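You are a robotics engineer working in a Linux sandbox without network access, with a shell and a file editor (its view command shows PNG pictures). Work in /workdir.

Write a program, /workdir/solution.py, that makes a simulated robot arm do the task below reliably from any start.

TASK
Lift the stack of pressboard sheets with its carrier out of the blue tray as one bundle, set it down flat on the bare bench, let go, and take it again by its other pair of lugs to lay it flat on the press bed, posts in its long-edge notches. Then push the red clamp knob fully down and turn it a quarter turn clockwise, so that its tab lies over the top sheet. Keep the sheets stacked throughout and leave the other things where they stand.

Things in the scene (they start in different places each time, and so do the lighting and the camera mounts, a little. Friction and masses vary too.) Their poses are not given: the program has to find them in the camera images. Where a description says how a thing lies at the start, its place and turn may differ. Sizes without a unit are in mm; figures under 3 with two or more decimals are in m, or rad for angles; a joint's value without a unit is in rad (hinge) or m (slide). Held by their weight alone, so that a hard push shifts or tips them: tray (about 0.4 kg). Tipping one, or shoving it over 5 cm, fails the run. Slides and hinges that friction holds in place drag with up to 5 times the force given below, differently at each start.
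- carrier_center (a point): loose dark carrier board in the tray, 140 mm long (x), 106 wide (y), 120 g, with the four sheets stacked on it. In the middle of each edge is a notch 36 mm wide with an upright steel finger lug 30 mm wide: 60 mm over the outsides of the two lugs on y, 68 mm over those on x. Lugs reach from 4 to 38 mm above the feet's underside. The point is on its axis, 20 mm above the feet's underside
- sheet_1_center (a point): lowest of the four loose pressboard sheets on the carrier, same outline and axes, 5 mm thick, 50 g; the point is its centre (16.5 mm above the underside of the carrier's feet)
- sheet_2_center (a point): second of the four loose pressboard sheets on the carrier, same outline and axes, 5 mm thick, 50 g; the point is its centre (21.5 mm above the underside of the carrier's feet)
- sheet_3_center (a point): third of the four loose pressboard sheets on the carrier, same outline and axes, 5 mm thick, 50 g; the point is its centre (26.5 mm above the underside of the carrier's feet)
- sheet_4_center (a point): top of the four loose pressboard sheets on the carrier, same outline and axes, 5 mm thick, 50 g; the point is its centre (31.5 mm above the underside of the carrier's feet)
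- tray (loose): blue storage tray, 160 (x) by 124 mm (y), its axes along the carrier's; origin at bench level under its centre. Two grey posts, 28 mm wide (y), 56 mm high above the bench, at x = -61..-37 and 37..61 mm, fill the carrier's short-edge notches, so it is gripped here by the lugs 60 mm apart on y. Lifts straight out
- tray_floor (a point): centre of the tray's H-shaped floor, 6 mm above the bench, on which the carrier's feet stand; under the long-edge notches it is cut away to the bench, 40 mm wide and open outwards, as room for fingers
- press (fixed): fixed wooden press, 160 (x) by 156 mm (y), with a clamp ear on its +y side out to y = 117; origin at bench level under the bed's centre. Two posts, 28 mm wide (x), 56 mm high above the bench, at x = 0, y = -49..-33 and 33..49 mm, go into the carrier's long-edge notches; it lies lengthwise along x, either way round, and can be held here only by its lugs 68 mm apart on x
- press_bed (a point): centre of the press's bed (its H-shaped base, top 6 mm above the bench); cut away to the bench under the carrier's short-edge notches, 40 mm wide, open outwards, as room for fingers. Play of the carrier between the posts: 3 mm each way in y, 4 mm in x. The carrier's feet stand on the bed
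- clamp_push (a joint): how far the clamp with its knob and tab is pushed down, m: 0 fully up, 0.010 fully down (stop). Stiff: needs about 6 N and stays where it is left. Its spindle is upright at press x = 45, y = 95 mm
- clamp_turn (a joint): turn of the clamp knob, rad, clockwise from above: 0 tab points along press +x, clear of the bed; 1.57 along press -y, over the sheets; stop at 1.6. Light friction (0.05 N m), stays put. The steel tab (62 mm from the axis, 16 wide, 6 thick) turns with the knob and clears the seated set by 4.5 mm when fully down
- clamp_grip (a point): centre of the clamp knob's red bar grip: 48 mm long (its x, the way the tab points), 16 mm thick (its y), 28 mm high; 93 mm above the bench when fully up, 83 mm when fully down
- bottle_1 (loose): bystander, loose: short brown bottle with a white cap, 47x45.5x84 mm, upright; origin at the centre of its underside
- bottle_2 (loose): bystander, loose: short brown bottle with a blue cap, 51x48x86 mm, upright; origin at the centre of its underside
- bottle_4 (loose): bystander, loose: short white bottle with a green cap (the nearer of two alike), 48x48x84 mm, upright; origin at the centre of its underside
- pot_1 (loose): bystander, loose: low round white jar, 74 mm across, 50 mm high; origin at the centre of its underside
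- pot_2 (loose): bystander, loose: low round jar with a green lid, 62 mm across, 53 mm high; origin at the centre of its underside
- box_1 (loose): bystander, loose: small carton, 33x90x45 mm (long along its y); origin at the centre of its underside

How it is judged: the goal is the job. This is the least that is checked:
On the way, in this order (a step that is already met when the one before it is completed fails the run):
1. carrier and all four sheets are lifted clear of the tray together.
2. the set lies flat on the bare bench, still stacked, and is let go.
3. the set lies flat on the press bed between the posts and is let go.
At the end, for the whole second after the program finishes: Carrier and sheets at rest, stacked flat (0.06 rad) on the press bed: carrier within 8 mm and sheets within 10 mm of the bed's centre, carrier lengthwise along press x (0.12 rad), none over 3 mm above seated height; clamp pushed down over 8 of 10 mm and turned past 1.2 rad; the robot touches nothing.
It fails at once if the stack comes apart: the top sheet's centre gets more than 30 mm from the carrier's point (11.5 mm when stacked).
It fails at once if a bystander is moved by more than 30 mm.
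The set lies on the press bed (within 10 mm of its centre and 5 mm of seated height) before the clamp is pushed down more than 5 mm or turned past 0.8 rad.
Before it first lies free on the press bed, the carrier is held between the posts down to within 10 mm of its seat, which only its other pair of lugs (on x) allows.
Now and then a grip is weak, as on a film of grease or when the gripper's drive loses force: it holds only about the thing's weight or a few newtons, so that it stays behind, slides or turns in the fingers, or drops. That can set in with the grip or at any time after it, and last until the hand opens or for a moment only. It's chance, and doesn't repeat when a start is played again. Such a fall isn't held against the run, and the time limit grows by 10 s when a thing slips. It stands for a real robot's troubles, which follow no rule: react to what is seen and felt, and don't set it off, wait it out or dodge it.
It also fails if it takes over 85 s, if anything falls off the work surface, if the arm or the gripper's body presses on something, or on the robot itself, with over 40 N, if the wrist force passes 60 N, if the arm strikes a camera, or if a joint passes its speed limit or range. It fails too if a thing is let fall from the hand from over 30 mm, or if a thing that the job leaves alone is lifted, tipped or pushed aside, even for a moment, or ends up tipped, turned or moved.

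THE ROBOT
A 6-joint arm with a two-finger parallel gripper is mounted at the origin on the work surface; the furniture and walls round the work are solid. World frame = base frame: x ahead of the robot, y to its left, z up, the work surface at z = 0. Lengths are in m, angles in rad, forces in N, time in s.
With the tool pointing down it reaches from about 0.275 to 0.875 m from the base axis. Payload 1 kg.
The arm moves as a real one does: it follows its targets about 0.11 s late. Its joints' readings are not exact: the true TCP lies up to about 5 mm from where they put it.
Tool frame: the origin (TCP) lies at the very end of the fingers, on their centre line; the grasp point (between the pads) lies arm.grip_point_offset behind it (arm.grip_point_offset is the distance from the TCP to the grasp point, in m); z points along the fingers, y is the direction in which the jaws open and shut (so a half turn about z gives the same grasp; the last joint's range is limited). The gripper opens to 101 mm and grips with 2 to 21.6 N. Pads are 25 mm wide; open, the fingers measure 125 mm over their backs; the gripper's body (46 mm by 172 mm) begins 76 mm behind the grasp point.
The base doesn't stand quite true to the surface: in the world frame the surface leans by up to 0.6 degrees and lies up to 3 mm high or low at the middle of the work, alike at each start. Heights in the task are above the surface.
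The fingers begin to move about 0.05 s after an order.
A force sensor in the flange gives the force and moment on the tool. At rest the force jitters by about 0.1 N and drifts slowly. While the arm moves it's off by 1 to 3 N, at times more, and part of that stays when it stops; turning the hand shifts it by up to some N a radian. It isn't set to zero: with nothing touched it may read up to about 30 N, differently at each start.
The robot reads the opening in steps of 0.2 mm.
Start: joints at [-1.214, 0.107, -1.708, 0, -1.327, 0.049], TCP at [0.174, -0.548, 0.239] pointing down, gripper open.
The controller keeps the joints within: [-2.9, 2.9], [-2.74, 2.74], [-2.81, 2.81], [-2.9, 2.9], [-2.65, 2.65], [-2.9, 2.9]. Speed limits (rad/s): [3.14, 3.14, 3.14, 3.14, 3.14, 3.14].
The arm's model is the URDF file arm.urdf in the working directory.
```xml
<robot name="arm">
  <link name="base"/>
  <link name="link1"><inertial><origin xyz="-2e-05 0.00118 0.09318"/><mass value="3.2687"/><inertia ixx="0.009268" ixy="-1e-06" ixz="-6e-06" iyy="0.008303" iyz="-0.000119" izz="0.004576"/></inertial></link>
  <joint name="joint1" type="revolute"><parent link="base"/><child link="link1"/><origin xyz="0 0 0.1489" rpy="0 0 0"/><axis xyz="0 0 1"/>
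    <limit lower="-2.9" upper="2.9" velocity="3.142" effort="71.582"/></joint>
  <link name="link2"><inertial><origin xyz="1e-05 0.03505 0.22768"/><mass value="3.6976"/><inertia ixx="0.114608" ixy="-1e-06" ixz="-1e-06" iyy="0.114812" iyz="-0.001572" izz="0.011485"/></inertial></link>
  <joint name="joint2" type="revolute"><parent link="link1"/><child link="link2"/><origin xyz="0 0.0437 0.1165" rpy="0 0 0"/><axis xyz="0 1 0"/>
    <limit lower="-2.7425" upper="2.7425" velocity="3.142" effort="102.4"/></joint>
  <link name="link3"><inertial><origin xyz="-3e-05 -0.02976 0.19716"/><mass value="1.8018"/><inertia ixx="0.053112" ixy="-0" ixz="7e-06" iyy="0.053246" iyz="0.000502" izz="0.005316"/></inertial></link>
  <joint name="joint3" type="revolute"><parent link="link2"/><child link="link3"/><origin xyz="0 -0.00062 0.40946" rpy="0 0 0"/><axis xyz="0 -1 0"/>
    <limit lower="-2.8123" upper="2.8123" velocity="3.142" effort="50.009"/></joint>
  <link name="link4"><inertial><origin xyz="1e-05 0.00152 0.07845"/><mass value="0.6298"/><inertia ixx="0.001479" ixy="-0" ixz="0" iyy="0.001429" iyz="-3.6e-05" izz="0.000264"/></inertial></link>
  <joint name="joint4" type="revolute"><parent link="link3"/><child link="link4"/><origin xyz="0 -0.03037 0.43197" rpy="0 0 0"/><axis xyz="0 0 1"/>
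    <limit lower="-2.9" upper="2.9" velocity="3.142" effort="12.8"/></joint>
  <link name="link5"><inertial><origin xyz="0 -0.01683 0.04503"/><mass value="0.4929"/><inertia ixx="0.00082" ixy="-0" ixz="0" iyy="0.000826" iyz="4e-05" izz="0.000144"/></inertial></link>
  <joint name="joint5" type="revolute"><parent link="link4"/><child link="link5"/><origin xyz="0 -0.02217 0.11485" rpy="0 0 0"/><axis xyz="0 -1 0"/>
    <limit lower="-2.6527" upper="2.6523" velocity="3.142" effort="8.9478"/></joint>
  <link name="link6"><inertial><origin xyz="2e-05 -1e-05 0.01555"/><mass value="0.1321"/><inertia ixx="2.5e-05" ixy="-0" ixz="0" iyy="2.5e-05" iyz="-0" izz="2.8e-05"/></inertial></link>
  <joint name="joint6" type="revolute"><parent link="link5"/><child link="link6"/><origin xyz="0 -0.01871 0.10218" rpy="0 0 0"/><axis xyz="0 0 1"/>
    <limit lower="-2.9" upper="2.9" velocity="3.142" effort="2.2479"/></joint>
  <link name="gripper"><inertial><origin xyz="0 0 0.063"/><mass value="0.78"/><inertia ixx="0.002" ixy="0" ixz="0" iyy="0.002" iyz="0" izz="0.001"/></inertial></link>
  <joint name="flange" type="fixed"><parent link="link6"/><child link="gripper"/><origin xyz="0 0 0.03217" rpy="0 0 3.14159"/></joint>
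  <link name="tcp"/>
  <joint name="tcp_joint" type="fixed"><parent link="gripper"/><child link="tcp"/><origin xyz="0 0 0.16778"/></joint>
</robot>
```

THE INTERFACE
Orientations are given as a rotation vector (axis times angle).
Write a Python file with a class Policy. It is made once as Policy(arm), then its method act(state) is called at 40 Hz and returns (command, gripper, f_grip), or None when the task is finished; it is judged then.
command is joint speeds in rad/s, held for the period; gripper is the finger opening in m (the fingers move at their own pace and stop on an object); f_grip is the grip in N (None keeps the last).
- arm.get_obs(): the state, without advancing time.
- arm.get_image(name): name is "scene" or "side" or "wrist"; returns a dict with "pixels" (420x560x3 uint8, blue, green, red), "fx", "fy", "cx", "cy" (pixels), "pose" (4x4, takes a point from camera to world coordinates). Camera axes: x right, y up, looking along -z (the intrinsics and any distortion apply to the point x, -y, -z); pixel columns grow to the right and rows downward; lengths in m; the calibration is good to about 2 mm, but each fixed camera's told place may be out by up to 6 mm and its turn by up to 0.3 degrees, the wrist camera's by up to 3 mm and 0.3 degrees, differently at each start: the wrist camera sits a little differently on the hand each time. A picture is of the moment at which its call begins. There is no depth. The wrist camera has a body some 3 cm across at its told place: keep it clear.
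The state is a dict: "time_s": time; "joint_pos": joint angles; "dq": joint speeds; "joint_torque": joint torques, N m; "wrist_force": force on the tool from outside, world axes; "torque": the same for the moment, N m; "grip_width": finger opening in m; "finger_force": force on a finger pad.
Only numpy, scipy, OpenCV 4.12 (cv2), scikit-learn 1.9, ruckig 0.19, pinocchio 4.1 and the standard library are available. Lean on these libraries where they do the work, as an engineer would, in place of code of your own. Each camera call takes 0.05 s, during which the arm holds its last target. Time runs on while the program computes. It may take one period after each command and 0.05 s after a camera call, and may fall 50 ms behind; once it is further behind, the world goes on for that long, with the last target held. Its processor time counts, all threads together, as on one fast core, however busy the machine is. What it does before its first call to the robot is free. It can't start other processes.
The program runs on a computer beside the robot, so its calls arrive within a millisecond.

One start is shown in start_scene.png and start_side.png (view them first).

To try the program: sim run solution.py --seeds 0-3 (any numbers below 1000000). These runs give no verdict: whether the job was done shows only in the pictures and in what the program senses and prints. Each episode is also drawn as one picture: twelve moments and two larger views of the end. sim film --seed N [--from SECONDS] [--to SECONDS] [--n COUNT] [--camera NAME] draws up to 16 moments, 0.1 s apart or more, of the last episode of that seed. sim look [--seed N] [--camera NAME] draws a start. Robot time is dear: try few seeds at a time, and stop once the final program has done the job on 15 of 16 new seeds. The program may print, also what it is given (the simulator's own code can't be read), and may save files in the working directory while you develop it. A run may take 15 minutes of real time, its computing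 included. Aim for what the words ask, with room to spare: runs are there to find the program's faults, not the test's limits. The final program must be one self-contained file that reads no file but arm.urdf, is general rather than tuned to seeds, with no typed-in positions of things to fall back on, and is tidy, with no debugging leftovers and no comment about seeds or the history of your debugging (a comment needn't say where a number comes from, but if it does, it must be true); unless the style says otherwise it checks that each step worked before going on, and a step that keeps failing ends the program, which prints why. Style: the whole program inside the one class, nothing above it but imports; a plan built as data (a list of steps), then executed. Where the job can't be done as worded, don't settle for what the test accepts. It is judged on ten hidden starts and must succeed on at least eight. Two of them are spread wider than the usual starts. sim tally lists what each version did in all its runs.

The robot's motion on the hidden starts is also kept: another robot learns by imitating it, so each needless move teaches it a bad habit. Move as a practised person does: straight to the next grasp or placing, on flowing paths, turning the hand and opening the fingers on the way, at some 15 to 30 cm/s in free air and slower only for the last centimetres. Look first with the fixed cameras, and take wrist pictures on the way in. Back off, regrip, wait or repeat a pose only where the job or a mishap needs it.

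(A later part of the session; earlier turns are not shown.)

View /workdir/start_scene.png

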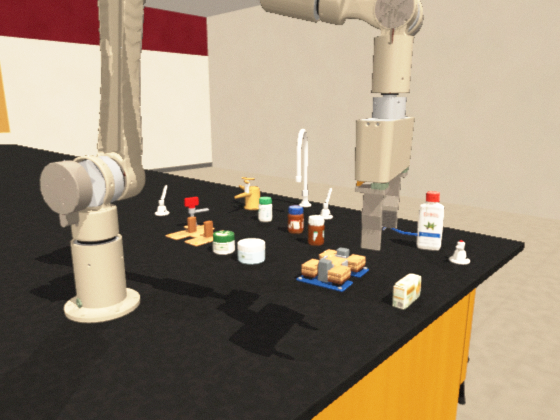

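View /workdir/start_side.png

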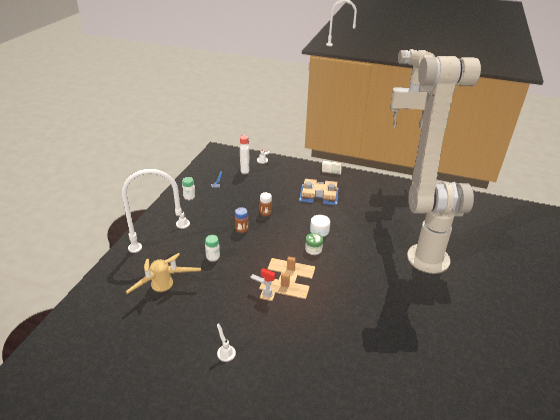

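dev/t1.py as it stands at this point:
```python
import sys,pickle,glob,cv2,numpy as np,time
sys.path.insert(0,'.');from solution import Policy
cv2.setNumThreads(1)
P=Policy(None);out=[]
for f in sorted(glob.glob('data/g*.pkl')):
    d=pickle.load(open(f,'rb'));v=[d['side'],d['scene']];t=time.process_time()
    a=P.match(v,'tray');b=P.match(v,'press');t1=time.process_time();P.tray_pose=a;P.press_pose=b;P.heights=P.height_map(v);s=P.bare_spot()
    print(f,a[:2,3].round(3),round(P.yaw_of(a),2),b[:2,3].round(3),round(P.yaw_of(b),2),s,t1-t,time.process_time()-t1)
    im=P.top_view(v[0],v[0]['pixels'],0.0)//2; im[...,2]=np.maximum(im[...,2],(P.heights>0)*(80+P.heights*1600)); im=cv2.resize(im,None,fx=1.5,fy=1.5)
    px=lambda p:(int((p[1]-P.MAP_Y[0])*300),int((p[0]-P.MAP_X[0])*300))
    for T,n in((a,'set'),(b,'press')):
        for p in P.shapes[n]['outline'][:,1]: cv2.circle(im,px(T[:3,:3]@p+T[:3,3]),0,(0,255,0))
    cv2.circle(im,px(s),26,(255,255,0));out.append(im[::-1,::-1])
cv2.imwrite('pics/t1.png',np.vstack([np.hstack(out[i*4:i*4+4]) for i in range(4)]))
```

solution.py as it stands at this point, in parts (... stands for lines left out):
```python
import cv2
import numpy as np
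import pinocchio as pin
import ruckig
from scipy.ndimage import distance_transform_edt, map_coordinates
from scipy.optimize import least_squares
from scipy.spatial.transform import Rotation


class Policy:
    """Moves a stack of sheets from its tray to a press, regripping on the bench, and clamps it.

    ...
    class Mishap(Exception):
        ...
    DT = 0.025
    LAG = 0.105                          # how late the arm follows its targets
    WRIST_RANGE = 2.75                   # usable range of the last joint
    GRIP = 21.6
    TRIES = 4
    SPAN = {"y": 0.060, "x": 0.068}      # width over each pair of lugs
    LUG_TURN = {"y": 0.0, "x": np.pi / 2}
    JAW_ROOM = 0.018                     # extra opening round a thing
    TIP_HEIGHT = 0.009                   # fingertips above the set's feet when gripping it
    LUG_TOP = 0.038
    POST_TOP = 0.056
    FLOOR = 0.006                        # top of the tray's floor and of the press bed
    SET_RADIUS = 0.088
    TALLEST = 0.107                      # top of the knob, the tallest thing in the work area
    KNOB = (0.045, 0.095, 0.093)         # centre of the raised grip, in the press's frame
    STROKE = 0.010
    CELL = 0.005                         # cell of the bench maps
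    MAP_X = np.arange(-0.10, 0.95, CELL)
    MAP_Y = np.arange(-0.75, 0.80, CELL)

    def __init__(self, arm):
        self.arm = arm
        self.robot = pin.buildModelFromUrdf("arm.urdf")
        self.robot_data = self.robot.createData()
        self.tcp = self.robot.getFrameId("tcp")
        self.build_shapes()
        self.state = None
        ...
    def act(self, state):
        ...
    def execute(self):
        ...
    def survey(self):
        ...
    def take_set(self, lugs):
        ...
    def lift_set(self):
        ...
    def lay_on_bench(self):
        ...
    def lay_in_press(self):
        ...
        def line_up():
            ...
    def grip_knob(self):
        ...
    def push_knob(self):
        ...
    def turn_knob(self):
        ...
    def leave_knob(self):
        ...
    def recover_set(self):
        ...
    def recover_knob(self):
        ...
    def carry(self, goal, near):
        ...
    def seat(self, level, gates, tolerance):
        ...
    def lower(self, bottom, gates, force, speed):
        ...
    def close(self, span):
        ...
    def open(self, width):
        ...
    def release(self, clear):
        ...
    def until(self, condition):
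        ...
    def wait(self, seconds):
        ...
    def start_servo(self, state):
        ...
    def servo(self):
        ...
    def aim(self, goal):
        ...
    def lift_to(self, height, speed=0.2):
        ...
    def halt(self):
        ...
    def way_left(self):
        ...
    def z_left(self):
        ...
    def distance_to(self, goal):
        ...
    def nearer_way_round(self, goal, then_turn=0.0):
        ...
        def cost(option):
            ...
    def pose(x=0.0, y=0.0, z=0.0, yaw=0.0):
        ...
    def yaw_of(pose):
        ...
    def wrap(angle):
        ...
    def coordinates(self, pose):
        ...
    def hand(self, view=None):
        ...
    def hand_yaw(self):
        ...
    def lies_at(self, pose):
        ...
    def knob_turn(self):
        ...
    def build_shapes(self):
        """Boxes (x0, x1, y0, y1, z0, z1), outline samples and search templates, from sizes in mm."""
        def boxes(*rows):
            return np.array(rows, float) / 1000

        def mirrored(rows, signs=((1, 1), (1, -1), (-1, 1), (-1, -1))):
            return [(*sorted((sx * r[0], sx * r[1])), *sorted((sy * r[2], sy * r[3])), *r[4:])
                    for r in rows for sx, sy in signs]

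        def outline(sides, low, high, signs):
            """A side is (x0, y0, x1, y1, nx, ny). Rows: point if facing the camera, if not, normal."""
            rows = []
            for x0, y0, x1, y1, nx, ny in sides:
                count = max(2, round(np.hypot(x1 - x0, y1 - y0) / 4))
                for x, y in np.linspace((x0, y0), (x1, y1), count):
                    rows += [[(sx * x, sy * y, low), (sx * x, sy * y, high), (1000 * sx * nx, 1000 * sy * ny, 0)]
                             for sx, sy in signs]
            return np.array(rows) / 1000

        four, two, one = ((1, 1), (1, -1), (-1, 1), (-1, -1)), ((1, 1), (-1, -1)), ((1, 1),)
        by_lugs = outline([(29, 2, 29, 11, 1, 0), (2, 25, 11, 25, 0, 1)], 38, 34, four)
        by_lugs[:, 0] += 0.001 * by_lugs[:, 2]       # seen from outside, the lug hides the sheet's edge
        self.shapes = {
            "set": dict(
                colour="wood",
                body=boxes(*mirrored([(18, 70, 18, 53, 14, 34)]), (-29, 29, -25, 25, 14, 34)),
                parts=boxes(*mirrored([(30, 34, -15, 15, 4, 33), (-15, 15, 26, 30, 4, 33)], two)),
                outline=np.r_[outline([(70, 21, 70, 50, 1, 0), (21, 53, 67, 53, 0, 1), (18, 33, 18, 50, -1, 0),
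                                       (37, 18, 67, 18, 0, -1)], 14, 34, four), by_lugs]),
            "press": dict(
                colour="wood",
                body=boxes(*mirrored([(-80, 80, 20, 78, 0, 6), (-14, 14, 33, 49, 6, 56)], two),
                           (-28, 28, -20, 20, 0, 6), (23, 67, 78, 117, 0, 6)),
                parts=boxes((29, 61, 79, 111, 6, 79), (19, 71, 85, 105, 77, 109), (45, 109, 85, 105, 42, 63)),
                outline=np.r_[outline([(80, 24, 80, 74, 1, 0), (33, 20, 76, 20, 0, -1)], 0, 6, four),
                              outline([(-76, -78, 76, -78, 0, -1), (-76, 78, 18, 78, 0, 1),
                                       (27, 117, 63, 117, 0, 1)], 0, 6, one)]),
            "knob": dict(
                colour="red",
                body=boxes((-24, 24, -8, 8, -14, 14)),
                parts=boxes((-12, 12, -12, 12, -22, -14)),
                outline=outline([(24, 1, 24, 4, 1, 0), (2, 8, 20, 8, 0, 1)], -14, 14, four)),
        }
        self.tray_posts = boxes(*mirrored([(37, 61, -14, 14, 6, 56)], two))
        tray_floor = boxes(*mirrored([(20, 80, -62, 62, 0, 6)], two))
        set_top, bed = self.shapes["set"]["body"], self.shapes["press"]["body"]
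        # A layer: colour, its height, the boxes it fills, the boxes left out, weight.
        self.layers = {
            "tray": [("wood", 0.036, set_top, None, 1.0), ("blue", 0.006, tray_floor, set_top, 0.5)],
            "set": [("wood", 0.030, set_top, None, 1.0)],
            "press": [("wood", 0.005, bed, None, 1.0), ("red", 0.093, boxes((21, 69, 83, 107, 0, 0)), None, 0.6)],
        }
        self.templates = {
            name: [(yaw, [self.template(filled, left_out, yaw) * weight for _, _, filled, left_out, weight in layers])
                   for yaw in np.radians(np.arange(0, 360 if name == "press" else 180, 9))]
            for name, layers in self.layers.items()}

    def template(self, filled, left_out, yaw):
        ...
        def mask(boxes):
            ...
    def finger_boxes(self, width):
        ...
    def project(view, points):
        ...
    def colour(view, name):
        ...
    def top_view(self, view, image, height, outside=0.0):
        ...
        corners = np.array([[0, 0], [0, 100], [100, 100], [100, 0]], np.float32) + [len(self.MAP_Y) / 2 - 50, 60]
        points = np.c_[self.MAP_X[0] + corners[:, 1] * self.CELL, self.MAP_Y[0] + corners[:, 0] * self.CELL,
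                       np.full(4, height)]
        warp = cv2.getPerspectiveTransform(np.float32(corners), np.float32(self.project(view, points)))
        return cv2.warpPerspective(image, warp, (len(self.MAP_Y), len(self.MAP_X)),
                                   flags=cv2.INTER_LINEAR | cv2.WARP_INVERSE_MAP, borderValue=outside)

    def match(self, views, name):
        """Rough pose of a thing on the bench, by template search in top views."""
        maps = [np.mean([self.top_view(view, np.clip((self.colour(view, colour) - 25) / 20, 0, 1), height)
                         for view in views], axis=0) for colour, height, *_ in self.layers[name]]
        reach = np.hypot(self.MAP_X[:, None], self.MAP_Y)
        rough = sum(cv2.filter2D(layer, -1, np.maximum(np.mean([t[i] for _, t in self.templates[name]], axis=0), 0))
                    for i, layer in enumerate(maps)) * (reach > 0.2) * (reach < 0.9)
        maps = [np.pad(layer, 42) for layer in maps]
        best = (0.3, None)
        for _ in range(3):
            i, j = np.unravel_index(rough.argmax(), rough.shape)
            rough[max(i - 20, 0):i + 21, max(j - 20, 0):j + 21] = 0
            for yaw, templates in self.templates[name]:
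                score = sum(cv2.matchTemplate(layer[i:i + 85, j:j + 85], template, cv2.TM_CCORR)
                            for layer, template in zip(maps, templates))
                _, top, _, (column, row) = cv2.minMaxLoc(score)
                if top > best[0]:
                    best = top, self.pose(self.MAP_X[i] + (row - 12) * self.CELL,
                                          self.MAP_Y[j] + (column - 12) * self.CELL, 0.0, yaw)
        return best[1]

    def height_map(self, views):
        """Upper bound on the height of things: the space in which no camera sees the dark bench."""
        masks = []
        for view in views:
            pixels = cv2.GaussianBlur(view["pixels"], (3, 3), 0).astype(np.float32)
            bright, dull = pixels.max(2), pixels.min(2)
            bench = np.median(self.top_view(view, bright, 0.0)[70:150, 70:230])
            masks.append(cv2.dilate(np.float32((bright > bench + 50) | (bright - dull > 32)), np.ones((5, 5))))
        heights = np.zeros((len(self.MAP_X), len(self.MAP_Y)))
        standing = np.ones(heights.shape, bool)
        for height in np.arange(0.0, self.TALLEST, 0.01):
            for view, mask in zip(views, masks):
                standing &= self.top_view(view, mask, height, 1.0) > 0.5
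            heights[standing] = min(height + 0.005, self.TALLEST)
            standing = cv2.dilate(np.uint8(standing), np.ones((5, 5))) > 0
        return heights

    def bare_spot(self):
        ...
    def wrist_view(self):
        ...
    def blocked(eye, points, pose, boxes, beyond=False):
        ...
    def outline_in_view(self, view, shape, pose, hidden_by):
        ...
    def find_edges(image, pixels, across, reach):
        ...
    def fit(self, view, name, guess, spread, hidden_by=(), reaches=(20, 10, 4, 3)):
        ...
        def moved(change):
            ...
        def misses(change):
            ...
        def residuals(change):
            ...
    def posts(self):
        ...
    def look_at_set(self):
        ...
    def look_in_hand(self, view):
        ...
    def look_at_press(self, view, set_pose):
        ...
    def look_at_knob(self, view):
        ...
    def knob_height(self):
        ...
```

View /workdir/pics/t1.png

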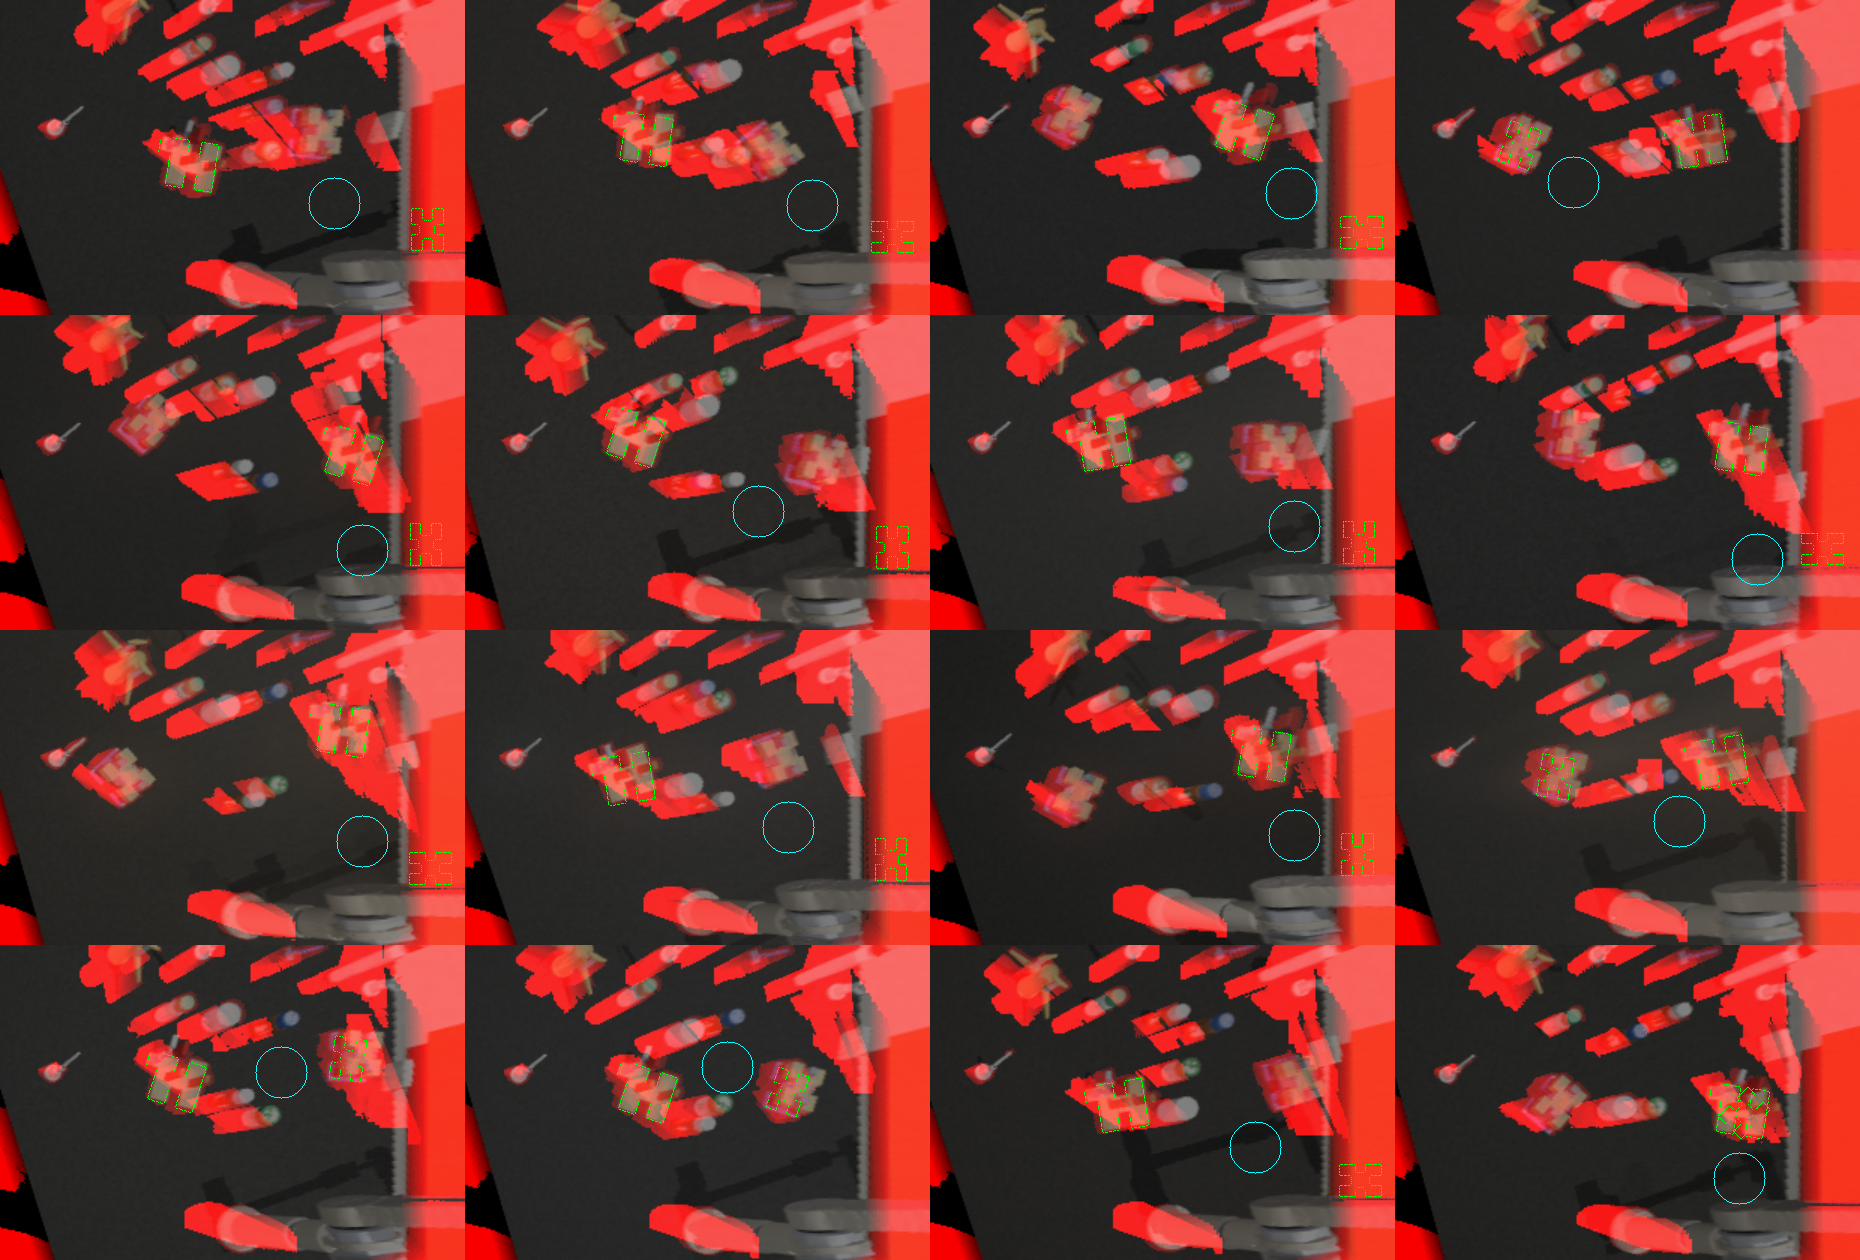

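```bash
cd /workdir; cat > dev/ed.py <<'E'
def sub(a,b,f='solution.py'):
    s=open(f).read(); assert s.count(a)==1,(s.count(a),a); open(f,'w').write(s.replace(a,b))
def meth(name,new,f='solution.py'):
    import re
    s=open(f).read(); i=s.index('    def %s('%name); m=re.search(r'\n\n    (def |@|# ---)',s[i:]); j=i+m.start() if m else len(s)-1
    open(f,'w').write(s[:i]+new.strip('\n')+s[j:])
E
cat > /tmp/e.py <<'E'
import sys;sys.path.insert(0,'dev');from ed import *
meth('match','''
    def match(self, views, name):
        """Rough pose of a thing on the bench, by template search in top views."""
        maps = [np.mean([self.top_view(view, np.clip((self.colour(view, colour) - 25) / 20, 0, 1), height)
                         for view in views], axis=0) for colour, height, *_ in self.layers[name]]
        templates = self.templates[name]
        likely = np.prod([np.maximum(cv2.filter2D(layer, -1, np.maximum(turned.mean(0), 0)), 0)
                          for layer, turned in zip(maps, templates)], axis=0)
        likely *= np.abs(np.hypot(self.MAP_X[:, None], self.MAP_Y) - 0.55) < 0.35
        maps = [np.pad(layer, 38) for layer in maps]
        best = (0.4, None)
        for _ in range(3):
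            i, j = np.unravel_index(likely.argmax(), likely.shape)
            likely[max(i - 12, 0):i + 13, max(j - 12, 0):j + 13] = 0
            scores = sum(np.tensordot(sliding_window_view(layer[i:i + 77, j:j + 77], (61, 61)), turned, ((2, 3), (1, 2)))
                         for layer, turned in zip(maps, templates))
            row, column, turn = np.unravel_index(scores.argmax(), scores.shape)
            if scores.max() > best[0]:
                best = scores.max(), self.pose(self.MAP_X[i] + (row - 8) * self.CELL,
                                               self.MAP_Y[j] + (column - 8) * self.CELL, 0.0, self.MAP_YAW[turn])
        self.dbg = best[0]
        return best[1]
''')
sub('''            name: [(yaw, [self.template(filled, left_out, yaw) * weight for _, _, filled, left_out, weight in layers])
                   for yaw in np.radians(np.arange(0, 360 if name == "press" else 180, 9))]
''','''            name: [weight * np.array([self.template(filled, left_out, yaw) for yaw in self.MAP_YAW])
                   for _, _, filled, left_out, weight in layers]
''')
sub('''0.80, CELL)
''','''0.80, CELL)
    MAP_YAW = np.radians(np.arange(-180, 180, 5))
''')
sub('import ruckig\n','import ruckig\nfrom numpy.lib.stride_tricks import sliding_window_view\n')
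sub('''np.arange(0.0, self.TALLEST, 0.01)''','np.arange(0.0, self.BOTTLES, 0.01)')
sub('''min(height + 0.005, self.TALLEST)
            standing = cv2.dilate(np.uint8(standing), np.ones((5, 5))) > 0
''','''height + 0.006
        knob = (self.press_pose @ self.pose(*self.KNOB))[:2, 3]
        heights[np.hypot(self.MAP_X[:, None] - knob[0], self.MAP_Y - knob[1]) < 0.035] = self.TALLEST
''')
sub('''    KNOB = ''','''    BOTTLES = 0.086                      # the tallest bystanders
    KNOB = ''')
sub('bench + 50) | (bright - dull > 32)','bench + 45) | (bright - dull > 30)')
E
python /tmp/e.py; sed -i "s/a=P.match(v,'tray');/a=P.match(v,'tray');s1=P.dbg;/; s/print(f,/print(f,round(s1,2),round(P.dbg,2),/" dev/t1.py; OMP_NUM_THREADS=1 python dev/t1.py
```

View /workdir/pics/t1.png

```text
data/g000.pkl 0.42 1.02 [ 0.495 -0.235] -0.09 [0.395 0.165] -0.26 [ 0.29 -0.13] 0.9669328389999999 0.12550313400000013
data/g001.pkl 0.72 1.05 [ 0.445 -0.195] -2.53 [0.49 0.19] -0.09 [0.3  0.04] 0.27324424599999997 0.11209739299999999
data/g002.pkl 0.57 0.96 [0.555 0.345] -0.44 [ 0.515 -0.245] -0.35 [0.345 0.265] 0.12852298100000015 0.09222802699999999
data/g003.pkl 0.62 0.86 [0.465 0.385] -0.35 [ 0.475 -0.215] 0.09 [0.34  0.205] 0.29585493399999985 0.10190690599999996
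data/g004.pkl 0.65 0.69 [0.58  0.315] -0.7 [ 0.475 -0.375] -0.35 [ 0.52 -0.08] 0.12919066200000007 0.09093667399999994
data/g005.pkl 0.44 0.85 [0.55 0.24] -1.4 [0.54 0.23] -0.35 [0.34 0.29] 0.1862587950000001 0.15915879899999963
data/g006.pkl 0.45 0.81 [0.52 0.21] -2.18 [0.52 0.22] 0.17 [0.305 0.22 ] 0.182857877 0.1593385679999999
data/g007.pkl 0.58 0.71 [0.54  0.215] -0.17 [ 0.505 -0.355] -0.17 [ 0.59 -0.11] 0.14008709600000024 0.2109380639999996
data/g008.pkl 0.65 0.68 [0.455 0.4  ] -2.44 [ 0.615 -0.345] -0.17 [0.5  0.19] 0.13390943399999955 0.16532207499999974
data/g009.pkl 0.46 0.79 [ 0.515 -0.22 ] -2.79 [0.465 0.255] 0.26 [ 0.54 -0.01] 0.12924243900000043 0.08831613100000002
data/g010.pkl 0.6 0.89 [0.385 0.34 ] -0.44 [ 0.53  -0.315] -0.17 [ 0.53 -0.09] 0.12266935700000037 0.17142221499999977
data/g011.pkl 0.64 0.84 [0.46  0.265] -0.17 [ 0.515 -0.29 ] 0.17 [ 0.34 -0.14] 0.13464661499999941 0.08827098200000005
data/g012.pkl 0.65 0.84 [ 0.57 -0.36] -0.09 [0.495 0.21 ] -0.26 [ 0.53 -0.15] 0.12547344900000024 0.0894297850000001
data/g013.pkl 0.62 1.07 [ 0.46  -0.275] -0.26 [0.455 0.19 ] -0.35 [ 0.545 -0.085] 0.23586386000000026 0.09040387800000005
data/g014.pkl 0.64 1.01 [ 0.49  -0.385] -2.88 [0.415 0.165] 0.17 [ 0.46  -0.165] 0.1209408079999994 0.08755025700000019
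data/g015.pkl 0.55 0.97 [0.42 0.28] -0.7 [ 0.395 -0.36 ] -0.17 [ 0.285 -0.15 ] 0.17560114100000046 0.08926455900000008
```

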